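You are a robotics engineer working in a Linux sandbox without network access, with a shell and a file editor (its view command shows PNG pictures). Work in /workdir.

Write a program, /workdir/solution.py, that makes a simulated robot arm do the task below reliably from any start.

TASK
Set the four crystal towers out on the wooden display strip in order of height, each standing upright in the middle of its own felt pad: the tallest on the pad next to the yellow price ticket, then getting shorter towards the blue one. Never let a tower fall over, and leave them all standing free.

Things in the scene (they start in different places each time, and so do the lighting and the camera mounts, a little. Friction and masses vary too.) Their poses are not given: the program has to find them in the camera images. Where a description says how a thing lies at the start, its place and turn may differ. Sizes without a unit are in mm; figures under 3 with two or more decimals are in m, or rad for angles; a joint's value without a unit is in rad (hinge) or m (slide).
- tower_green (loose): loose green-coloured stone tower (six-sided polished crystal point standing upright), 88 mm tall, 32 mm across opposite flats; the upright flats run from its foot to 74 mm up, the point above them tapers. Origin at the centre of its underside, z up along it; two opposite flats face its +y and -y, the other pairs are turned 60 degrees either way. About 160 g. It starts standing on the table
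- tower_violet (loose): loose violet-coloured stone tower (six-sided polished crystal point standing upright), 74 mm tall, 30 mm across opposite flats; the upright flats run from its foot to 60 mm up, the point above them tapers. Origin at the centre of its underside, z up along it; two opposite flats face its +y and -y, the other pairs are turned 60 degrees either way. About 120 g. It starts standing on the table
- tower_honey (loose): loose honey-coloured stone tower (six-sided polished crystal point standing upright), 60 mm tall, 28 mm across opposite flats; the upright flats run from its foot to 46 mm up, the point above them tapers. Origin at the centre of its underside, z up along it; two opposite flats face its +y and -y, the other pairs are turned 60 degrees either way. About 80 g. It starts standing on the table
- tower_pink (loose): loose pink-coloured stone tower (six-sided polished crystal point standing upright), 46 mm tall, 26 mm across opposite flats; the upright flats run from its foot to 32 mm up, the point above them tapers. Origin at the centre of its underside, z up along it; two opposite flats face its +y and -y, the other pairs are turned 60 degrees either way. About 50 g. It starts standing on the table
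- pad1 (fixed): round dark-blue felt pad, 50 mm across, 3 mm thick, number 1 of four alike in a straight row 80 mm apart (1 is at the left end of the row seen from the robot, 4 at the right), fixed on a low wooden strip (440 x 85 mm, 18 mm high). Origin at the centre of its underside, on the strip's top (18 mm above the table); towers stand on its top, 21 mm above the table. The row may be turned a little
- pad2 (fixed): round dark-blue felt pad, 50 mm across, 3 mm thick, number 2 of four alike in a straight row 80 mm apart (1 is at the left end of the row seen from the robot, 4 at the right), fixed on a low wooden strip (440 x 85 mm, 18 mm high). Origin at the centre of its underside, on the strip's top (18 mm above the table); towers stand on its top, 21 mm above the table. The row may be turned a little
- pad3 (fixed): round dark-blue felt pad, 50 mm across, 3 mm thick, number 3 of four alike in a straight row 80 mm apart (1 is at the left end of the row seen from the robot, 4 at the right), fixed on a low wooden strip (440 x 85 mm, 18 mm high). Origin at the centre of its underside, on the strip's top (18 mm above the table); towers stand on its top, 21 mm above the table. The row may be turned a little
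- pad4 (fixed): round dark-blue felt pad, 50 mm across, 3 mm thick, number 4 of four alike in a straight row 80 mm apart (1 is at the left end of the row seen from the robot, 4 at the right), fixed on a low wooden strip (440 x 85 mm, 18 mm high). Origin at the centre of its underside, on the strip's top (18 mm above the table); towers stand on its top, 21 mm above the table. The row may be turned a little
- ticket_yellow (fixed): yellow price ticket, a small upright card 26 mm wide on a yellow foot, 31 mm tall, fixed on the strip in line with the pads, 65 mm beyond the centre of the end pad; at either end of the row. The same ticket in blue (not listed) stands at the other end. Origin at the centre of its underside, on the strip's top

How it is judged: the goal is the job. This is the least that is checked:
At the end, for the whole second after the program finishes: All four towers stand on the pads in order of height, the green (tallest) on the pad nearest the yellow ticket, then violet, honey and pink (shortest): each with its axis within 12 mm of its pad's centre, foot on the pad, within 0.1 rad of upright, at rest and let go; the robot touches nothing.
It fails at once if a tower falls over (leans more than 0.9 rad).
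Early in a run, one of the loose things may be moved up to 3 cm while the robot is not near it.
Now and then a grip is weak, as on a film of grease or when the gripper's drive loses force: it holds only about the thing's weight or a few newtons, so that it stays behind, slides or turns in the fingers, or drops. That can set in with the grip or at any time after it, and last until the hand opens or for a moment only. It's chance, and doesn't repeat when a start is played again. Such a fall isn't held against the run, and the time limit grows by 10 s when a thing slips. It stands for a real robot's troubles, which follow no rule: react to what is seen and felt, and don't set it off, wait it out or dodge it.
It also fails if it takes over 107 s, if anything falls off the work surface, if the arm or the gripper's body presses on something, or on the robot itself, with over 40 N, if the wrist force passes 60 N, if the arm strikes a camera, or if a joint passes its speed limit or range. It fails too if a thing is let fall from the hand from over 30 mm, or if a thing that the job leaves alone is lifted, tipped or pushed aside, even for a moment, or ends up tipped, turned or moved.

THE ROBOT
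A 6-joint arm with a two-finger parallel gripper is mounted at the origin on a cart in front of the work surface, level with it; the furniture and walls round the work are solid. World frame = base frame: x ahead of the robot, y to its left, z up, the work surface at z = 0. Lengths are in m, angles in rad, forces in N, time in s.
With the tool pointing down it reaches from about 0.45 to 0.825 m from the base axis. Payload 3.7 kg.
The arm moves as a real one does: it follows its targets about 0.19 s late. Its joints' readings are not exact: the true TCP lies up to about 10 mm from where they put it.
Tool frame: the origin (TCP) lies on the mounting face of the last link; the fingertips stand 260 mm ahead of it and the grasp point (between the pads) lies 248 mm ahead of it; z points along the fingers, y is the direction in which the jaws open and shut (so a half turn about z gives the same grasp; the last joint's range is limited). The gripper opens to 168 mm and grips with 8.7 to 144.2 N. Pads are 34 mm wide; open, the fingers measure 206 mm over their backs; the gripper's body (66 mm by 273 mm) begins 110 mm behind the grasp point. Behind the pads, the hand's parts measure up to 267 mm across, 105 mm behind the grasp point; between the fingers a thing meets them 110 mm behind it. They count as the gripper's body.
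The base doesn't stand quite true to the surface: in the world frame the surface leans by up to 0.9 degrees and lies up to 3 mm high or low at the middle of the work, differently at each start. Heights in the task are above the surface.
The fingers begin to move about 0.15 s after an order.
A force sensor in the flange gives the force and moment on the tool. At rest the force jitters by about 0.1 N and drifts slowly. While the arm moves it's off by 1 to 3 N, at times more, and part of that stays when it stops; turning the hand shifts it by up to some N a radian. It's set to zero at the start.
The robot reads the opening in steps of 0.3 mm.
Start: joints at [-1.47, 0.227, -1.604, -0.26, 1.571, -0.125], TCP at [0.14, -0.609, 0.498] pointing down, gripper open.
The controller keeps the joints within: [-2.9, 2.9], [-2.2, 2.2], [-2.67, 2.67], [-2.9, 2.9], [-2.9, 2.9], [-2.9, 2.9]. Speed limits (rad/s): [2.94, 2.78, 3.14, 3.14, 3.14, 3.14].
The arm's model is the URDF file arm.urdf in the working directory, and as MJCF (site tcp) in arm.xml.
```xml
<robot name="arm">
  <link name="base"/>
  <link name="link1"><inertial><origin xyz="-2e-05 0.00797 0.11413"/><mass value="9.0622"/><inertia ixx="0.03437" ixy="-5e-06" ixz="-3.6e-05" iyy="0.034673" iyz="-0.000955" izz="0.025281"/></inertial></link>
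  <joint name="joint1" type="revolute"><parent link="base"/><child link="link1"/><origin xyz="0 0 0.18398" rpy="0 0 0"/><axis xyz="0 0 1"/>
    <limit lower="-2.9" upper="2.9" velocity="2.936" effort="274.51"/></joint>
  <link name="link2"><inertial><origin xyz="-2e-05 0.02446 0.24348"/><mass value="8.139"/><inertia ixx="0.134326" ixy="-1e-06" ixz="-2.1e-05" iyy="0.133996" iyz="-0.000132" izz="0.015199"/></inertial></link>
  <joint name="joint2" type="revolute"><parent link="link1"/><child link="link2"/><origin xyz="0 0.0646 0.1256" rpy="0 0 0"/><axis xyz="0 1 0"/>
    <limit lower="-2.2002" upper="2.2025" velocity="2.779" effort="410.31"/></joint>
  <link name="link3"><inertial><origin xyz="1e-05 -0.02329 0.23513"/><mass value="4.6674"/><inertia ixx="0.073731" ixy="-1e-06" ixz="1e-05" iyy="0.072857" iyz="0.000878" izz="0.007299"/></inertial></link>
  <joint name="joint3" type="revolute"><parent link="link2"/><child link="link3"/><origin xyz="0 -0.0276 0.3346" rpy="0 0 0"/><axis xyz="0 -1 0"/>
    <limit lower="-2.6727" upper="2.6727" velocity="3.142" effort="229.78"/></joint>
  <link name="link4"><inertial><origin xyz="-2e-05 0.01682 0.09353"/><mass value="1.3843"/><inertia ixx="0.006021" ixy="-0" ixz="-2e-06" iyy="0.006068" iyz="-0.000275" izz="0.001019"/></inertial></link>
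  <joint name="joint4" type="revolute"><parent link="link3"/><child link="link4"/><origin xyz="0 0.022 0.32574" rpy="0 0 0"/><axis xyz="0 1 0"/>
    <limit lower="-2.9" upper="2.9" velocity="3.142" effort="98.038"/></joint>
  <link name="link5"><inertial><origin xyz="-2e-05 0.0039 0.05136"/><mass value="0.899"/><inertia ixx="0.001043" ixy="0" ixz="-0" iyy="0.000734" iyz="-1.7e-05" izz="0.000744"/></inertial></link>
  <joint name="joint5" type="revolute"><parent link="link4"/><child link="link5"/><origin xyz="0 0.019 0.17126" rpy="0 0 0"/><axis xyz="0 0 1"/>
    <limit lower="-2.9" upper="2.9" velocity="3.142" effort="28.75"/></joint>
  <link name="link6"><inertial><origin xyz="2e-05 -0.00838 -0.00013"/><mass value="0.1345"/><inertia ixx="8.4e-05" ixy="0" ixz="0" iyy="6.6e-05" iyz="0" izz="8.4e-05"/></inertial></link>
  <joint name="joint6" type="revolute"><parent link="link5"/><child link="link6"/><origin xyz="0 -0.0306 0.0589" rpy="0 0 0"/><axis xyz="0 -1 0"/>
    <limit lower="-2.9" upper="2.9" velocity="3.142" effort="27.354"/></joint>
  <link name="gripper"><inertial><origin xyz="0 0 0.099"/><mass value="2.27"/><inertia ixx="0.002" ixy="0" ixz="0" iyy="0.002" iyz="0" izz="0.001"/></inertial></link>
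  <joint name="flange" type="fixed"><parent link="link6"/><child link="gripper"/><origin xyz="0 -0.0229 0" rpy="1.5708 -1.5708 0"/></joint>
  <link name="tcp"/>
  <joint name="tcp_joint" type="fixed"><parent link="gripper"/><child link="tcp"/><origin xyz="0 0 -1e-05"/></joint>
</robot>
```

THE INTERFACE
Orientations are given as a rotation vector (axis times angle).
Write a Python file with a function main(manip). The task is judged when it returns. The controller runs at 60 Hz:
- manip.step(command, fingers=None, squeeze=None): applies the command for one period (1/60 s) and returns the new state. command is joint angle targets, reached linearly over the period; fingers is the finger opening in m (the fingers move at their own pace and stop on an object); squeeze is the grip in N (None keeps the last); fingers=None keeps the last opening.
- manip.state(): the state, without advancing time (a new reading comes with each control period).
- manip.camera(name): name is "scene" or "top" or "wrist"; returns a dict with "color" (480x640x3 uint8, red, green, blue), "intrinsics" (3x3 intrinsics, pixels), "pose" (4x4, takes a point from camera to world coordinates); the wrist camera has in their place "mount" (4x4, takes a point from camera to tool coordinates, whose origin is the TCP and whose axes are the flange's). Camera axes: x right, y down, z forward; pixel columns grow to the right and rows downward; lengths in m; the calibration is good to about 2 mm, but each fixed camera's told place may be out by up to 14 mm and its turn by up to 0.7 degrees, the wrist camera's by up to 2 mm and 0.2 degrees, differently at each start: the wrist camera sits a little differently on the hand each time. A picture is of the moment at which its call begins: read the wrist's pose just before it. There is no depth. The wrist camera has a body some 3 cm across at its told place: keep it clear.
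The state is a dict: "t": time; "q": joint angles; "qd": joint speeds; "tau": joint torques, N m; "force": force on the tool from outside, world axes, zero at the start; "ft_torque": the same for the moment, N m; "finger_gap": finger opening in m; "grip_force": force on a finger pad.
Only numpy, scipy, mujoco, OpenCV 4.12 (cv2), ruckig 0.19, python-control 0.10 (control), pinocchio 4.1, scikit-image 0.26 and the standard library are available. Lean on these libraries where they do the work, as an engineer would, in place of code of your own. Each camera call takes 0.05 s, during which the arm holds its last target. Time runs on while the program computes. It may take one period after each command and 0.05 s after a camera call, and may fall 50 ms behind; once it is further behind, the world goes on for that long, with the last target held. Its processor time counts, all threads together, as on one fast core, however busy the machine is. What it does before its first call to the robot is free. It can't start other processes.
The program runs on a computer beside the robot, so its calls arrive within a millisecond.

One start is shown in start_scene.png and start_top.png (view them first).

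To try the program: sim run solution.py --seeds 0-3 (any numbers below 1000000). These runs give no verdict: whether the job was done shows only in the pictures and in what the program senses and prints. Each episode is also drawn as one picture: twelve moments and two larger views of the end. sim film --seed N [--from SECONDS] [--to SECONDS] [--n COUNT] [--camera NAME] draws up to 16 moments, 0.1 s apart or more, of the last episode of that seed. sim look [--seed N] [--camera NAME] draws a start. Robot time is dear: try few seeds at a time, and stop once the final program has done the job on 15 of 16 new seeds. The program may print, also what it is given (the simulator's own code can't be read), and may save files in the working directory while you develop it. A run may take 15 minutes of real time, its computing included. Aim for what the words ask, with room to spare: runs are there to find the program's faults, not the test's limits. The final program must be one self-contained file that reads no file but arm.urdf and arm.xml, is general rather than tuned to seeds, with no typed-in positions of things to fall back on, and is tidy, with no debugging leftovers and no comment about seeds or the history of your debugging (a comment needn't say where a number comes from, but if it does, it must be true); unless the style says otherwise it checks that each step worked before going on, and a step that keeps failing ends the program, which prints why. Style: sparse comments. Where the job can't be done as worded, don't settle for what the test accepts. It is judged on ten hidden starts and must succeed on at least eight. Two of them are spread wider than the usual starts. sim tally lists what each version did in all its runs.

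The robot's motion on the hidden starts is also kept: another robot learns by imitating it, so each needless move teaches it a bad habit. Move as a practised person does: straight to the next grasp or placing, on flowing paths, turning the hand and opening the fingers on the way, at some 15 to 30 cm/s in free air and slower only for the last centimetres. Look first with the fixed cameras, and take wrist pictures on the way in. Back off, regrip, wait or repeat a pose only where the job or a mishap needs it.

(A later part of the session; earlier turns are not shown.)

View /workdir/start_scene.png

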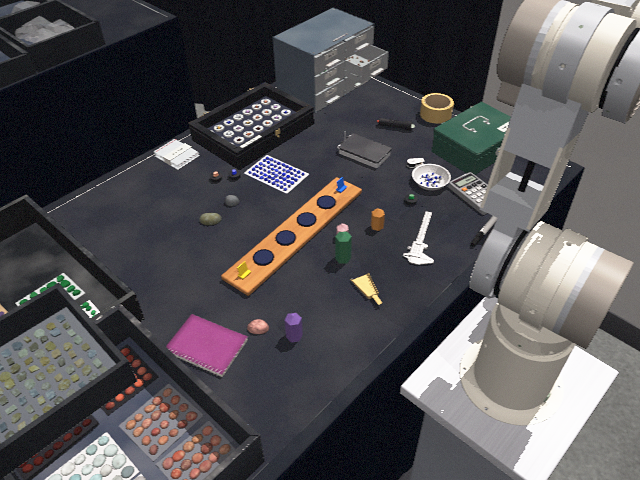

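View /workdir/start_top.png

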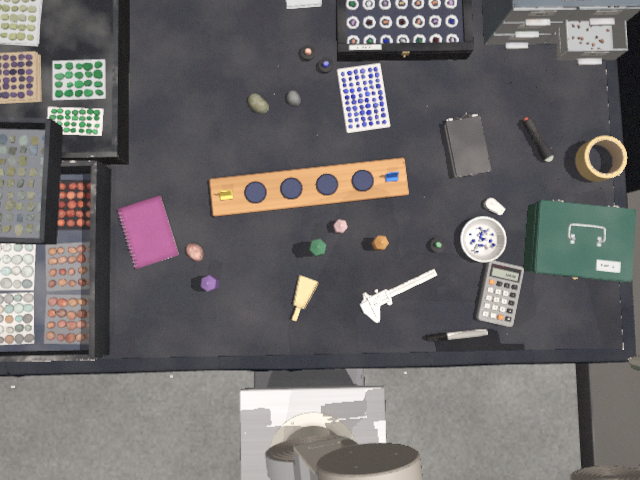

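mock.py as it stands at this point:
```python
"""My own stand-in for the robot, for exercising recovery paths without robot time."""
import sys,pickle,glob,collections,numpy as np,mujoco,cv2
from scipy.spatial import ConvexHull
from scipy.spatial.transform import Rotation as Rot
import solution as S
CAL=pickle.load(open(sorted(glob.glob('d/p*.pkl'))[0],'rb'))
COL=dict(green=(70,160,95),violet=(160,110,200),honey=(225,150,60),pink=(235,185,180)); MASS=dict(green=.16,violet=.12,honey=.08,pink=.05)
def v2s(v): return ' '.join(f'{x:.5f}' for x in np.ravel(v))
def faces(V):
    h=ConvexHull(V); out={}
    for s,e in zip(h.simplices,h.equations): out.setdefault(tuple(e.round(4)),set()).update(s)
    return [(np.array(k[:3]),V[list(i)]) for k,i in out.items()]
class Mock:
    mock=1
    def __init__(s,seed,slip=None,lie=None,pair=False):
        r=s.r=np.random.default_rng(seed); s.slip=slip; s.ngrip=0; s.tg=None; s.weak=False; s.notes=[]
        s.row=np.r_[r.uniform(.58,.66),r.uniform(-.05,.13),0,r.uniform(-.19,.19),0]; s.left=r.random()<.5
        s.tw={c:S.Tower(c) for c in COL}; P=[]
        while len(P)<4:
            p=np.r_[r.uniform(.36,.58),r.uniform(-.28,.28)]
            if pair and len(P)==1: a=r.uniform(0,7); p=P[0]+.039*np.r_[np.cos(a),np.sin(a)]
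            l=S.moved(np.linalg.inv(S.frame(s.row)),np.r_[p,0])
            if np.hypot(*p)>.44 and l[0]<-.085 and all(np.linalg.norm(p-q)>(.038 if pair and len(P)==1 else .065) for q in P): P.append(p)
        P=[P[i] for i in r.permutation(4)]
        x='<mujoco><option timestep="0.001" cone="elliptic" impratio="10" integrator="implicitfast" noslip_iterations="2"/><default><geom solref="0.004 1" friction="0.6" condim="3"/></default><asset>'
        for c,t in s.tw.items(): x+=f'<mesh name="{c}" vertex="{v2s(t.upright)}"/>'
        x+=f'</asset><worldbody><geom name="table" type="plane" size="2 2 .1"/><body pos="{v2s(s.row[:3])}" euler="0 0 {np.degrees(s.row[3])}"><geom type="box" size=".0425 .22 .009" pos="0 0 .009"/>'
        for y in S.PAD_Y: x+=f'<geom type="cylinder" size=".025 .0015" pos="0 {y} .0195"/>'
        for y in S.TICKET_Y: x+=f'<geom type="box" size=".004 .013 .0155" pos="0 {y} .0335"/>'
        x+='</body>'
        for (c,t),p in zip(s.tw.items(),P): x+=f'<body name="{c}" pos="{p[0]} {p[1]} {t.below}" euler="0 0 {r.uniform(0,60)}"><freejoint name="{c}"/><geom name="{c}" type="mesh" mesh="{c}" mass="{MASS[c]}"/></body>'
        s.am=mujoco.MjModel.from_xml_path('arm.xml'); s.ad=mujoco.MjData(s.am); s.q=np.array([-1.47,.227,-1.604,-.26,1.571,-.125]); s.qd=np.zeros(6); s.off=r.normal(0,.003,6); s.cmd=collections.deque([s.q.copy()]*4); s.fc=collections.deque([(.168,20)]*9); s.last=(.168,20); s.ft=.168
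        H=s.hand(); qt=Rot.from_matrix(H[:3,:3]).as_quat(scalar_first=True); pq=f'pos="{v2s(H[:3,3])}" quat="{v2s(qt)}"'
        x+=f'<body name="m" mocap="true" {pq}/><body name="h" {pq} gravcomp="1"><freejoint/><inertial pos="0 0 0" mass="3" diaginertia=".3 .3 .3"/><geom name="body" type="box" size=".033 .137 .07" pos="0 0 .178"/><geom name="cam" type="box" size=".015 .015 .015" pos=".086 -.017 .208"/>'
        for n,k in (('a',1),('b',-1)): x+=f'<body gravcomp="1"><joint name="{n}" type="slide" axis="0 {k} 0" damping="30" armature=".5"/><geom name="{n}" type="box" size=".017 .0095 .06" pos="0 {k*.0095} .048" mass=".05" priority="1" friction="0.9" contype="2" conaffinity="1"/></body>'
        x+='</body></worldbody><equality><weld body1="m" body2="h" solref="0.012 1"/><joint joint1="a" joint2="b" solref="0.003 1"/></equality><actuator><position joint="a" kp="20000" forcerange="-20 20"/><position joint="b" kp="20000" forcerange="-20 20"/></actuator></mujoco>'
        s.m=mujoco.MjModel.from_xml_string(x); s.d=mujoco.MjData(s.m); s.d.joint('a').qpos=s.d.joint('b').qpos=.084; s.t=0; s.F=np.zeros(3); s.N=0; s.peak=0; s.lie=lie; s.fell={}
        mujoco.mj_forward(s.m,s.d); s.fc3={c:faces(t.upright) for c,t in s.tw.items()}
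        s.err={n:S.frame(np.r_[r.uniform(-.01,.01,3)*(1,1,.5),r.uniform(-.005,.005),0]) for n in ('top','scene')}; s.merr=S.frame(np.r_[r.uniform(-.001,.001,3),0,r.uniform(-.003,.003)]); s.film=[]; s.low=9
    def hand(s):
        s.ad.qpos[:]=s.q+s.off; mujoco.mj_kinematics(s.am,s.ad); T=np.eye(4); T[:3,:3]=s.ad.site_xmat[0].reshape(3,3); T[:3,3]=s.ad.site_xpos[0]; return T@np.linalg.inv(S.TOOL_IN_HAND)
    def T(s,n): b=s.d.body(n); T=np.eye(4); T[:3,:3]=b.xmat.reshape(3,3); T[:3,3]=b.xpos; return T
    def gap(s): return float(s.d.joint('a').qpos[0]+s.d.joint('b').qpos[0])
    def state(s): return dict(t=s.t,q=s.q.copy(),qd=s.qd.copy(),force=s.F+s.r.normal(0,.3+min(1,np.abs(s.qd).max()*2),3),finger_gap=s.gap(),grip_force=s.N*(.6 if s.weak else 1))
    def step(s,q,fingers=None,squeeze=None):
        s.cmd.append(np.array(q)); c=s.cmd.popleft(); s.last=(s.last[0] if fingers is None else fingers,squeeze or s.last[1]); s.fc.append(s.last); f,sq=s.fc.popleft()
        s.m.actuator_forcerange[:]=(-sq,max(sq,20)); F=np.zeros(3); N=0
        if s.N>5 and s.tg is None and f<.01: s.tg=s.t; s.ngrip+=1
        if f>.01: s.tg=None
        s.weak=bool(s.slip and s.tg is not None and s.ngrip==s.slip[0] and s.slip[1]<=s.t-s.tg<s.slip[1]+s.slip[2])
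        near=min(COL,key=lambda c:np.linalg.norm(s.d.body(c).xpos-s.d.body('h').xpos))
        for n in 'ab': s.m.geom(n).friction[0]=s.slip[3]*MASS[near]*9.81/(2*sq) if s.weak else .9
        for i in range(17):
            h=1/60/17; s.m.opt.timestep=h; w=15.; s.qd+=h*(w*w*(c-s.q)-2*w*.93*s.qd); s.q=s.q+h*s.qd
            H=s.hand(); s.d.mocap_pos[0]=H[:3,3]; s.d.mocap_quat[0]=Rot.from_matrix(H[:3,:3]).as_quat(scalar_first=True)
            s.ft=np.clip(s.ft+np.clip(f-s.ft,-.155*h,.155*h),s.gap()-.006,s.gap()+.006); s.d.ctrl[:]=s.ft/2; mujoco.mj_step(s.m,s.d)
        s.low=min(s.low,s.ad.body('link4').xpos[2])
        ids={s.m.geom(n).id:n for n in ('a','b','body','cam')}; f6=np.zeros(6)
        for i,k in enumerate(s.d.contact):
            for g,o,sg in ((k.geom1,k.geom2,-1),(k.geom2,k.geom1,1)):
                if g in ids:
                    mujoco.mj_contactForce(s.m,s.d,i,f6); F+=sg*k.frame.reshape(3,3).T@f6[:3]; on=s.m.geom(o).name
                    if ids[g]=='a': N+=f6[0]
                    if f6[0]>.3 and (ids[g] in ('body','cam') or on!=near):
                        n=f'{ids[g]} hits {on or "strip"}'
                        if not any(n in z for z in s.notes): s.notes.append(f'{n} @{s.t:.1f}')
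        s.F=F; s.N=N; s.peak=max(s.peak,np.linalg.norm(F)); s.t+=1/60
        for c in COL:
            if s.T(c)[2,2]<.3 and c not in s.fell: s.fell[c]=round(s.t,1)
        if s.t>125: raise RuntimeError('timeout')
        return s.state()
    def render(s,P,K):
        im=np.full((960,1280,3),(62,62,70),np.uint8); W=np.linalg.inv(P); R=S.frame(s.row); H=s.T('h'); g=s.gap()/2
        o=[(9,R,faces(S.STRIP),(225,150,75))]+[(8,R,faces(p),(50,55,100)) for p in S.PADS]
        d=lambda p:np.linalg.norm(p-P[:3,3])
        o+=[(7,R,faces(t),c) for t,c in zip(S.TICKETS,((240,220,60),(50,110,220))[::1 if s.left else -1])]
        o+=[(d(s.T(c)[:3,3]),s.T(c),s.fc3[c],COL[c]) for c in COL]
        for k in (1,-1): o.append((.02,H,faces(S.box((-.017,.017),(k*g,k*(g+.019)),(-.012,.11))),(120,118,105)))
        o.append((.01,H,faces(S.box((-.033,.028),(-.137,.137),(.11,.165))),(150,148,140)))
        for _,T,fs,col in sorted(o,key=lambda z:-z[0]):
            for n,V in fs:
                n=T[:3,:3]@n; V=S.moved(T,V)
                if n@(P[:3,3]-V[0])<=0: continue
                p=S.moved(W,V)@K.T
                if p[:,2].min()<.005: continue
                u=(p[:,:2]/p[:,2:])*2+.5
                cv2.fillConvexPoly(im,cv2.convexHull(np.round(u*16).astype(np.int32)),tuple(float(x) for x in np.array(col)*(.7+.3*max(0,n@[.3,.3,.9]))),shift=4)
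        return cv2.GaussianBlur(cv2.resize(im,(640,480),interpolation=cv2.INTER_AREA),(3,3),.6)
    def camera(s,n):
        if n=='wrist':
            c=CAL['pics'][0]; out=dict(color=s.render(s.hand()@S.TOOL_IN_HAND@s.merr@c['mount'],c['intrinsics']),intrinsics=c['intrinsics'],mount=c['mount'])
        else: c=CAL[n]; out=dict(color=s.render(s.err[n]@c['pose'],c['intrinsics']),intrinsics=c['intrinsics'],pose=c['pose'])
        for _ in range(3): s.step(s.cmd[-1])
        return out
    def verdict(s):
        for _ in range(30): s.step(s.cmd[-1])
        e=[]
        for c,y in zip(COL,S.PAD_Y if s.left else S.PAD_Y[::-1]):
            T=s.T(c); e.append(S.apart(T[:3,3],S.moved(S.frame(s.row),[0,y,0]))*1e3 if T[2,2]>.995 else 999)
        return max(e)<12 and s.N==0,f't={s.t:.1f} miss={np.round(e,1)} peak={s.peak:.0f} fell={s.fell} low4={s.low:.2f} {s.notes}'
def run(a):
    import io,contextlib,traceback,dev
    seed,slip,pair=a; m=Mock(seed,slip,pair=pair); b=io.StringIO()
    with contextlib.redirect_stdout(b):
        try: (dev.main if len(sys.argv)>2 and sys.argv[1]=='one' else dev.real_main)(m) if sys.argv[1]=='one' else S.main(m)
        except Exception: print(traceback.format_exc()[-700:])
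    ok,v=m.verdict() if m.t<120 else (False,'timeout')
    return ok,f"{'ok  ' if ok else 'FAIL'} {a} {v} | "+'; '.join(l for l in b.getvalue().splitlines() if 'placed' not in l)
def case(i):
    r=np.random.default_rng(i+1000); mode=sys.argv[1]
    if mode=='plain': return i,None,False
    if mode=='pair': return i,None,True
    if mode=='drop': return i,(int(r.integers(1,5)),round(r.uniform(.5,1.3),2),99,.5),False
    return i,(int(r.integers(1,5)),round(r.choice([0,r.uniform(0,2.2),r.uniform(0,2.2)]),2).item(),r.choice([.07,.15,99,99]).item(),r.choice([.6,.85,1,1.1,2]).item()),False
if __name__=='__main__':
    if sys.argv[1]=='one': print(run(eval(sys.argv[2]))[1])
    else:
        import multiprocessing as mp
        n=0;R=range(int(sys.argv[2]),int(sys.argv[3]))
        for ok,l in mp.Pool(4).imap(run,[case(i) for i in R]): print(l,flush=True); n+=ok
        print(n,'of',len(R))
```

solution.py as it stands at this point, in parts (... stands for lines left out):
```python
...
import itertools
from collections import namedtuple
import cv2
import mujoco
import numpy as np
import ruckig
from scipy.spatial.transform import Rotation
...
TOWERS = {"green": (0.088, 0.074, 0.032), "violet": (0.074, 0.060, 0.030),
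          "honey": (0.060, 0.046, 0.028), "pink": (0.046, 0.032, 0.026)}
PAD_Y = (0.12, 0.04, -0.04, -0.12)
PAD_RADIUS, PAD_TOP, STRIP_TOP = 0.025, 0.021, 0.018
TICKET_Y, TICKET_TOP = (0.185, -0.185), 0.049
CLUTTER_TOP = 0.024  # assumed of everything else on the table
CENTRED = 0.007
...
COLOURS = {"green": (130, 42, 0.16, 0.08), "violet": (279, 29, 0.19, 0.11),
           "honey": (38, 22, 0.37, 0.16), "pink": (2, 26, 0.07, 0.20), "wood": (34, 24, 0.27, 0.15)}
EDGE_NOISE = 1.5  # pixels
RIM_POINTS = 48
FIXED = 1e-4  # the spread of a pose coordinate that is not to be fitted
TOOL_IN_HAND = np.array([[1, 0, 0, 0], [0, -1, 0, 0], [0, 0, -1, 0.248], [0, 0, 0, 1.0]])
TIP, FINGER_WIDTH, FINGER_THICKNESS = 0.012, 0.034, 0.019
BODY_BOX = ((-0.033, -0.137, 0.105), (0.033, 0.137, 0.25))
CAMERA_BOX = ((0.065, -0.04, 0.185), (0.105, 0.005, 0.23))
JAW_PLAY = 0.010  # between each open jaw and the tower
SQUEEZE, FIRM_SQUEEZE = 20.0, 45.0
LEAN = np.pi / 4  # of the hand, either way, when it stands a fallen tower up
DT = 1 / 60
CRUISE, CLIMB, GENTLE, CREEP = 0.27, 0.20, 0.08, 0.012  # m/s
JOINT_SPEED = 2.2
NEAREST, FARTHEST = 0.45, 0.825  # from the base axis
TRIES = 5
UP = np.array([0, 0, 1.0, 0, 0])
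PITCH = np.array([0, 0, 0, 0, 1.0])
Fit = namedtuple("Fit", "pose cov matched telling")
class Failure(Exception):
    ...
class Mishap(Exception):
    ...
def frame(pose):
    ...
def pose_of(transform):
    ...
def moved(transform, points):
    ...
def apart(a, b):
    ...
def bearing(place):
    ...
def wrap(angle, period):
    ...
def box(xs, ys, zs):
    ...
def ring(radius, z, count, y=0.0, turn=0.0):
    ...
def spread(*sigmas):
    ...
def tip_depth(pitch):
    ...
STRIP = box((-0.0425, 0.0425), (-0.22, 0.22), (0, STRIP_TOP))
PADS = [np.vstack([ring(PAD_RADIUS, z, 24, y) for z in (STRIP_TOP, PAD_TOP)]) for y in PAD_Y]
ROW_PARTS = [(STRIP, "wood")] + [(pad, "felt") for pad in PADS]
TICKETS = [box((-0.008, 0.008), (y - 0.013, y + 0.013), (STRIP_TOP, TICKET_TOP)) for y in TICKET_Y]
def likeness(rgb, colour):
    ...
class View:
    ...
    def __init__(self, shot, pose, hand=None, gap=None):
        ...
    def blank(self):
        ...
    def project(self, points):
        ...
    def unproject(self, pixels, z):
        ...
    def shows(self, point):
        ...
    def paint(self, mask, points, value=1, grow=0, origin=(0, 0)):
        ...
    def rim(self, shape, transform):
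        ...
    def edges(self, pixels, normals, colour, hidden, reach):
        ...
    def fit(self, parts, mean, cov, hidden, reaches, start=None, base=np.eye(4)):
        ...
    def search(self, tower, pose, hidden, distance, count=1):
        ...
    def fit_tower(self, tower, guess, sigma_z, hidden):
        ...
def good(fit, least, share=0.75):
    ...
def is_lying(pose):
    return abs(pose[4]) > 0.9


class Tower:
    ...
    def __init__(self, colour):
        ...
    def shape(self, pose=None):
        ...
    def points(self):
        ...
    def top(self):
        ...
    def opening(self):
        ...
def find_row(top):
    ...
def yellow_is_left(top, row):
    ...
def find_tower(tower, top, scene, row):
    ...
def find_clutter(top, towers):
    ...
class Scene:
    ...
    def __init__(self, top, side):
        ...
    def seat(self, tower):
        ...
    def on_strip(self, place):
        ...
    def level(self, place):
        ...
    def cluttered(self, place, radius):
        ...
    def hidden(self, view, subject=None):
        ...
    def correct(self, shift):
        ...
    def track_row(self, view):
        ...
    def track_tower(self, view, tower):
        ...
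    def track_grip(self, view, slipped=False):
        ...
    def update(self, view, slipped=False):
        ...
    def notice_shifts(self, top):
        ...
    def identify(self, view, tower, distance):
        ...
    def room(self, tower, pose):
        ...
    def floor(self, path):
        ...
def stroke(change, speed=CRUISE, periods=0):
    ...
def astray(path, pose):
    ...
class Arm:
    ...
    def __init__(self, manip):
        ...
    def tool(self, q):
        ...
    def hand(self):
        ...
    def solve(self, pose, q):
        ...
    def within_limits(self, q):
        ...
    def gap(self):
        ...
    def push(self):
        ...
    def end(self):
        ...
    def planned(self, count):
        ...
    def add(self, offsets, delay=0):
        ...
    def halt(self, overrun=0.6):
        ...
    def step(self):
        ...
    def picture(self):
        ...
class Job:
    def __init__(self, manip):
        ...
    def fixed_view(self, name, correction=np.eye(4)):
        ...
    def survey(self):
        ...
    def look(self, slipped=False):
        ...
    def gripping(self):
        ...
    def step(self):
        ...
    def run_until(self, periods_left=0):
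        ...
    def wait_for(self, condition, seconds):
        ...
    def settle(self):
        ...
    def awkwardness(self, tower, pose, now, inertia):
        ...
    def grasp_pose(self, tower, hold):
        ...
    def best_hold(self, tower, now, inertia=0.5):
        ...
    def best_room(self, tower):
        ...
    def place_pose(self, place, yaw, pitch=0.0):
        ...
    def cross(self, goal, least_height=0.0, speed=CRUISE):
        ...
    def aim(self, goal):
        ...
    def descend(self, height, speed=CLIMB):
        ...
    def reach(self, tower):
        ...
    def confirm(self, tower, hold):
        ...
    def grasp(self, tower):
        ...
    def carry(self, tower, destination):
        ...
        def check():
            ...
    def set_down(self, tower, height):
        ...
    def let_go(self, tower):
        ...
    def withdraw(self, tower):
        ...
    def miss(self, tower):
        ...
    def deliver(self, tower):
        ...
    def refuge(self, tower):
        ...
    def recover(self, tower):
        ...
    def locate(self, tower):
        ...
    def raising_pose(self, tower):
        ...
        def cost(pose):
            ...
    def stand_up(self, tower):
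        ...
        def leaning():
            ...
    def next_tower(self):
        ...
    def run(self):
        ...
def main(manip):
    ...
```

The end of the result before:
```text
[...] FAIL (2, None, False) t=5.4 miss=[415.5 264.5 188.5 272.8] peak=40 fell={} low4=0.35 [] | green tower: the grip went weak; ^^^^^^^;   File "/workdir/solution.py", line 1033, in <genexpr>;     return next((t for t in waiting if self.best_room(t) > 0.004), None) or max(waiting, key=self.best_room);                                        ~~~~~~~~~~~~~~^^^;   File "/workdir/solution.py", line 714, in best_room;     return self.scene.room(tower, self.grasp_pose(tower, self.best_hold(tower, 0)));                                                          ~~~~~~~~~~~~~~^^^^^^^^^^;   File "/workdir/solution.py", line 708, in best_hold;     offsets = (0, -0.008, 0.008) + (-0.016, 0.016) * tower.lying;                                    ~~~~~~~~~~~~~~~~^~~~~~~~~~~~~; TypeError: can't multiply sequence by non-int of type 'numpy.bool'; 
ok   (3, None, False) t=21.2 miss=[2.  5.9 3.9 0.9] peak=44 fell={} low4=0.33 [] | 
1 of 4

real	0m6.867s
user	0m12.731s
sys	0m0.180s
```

```bash
cd /workdir; wc -l solution.py; python - <<'E'
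import pickle,glob,numpy as np
for f in sorted(glob.glob('d/r*.pkl')):
    R=pickle.load(open(f,'rb')); g=np.array([l[0]['grip_force'] for l in R['log']]); print(f,np.sort(g[g>1])[:8].round(1))
E
sed -i 's/    return abs(pose\[4\]) > 0.9/    return bool(abs(pose[4]) > 0.9)/' solution.py
sed -i 's/s.F=F; s.N=N;/s.F=F; s.N=(abs(s.d.actuator_force).mean() if f<.01 and s.d.joint("a").qvel[0]>-.02 else N) if N>0 or (s.N>5 and f<.01) else 0;/' mock.py
python mkdev.py; export OMP_NUM_THREADS=1 OPENBLAS_NUM_THREADS=1; time python mock.py plain 0 8; python mock.py pair 0 12
```

```text
1060 solution.py
d/r147200.pkl []
d/r148210.pkl [15.  15.4 16.3 18.2 19.9 19.9 19.9 19.9]
d/r149583.pkl [20. 20. 20. 20. 20. 20. 20. 20.]
d/r149634.pkl [ 1.2 19.8 19.8 19.8 19.8 19.8 19.8 19.8]
d/r149739.pkl [ 1.6 20.  20.  20.  20.  20.  20.  20. ]
d/r149753.pkl [14.1 14.1 14.2 14.3 14.6 15.3 16.7 19.9]
d/r149851.pkl [12.2 12.2 12.2 12.2 12.2 12.2 12.2 12.2]
d/r150026.pkl [19.8 19.8 19.9 19.9 19.9 19.9 19.9 19.9]
ok   (0, None, False) t=21.1 miss=[4.5 3.2 4.4 1.3] peak=55 fell={} low4=0.32 [] | 
ok   (1, None, False) t=21.8 miss=[2.7 6.1 1.7 3.8] peak=41 fell={} low4=0.32 [] | 
ok   (2, None, False) t=21.6 miss=[3.1 2.6 3.1 1.3] peak=53 fell={} low4=0.33 [] | 
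ok   (3, None, False) t=21.2 miss=[2.  5.9 3.9 0.9] peak=44 fell={} low4=0.33 [] | 
ok   (4, None, False) t=20.8 miss=[3.6 2.6 1.9 2.6] peak=43 fell={} low4=0.32 [] | 
ok   (5, None, False) t=24.0 miss=[4.1 4.5 0.7 0.8] peak=49 fell={} low4=0.33 [] | 
ok   (6, None, False) t=22.4 miss=[1.2 4.1 2.6 1.1] peak=41 fell={} low4=0.32 [] | 
ok   (7, None, False) t=21.5 miss=[1.7 7.  2.8 2.1] peak=43 fell={} low4=0.32 [] | 
8 of 8
ok   (0, None, True) t=24.2 miss=[2.5 2.2 0.5 0.8] peak=50 fell={} low4=0.32 [] | 
ok   (1, None, True) t=31.6 miss=[4.8 5.9 3.9 0.3] peak=41 fell={} low4=0.25 [] | violet tower: it slid in the fingers
FAIL (2, None, True) t=16.8 miss=[999.   91.9 999.  313.1] peak=5240 fell={'green': 8.7, 'honey': 14.5} low4=0.30 ['b hits honey @11.6', 'a hits strip @14.5'] | green tower: it slid in the fingers; green tower: it is not seen standing where it was set down; green tower: it is not seen where it was expected; green tower: the fingers came down on something; stopped: the fingers do not open
ok   (3, None, True) t=23.3 miss=[5.9 4.7 2.3 0.8] peak=40 fell={} low4=0.32 [] | 
ok   (4, None, True) t=22.2 miss=[3.3 7.4 5.  1. ] peak=43 fell={} low4=0.33 [] | 
ok   (5, None, True) t=24.8 miss=[3.3 4.3 3.5 2.2] peak=47 fell={} low4=0.32 [] | 
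ok   (6, None, True) t=20.7 miss=[0.7 3.4 0.8 2.2] peak=51 fell={} low4=0.32 [] | 
ok   (7, None, True) t=22.8 miss=[4.3 5.8 2.6 3.8] peak=43 fell={} low4=0.32 [] | 
ok   (8, None, True) t=22.9 miss=[1.3 5.7 0.3 3.7] peak=44 fell={} low4=0.32 [] | 
ok   (9, None, True) t=26.9 miss=[0.5 6.7 5.7 2.2] peak=42 fell={} low4=0.32 [] | 
ok   (10, None, True) t=22.9 miss=[4.  5.  0.7 3.8] peak=44 fell={} low4=0.33 [] | 
ok   (11, None, True) t=72.4 miss=[0.5 5.4 1.8 2.1] peak=53 fell={'green': 9.7} low4=0.32 [] | green tower: it slid in the fingers; green tower: it is not seen standing where it was set down; green tower: it is not seen where it was expected; green tower: it is not seen standing where it was set down; green tower: it is not seen standing where it was set down
11 of 12

real	0m13.655s
user	0m50.524s
sys	0m0.216s
```

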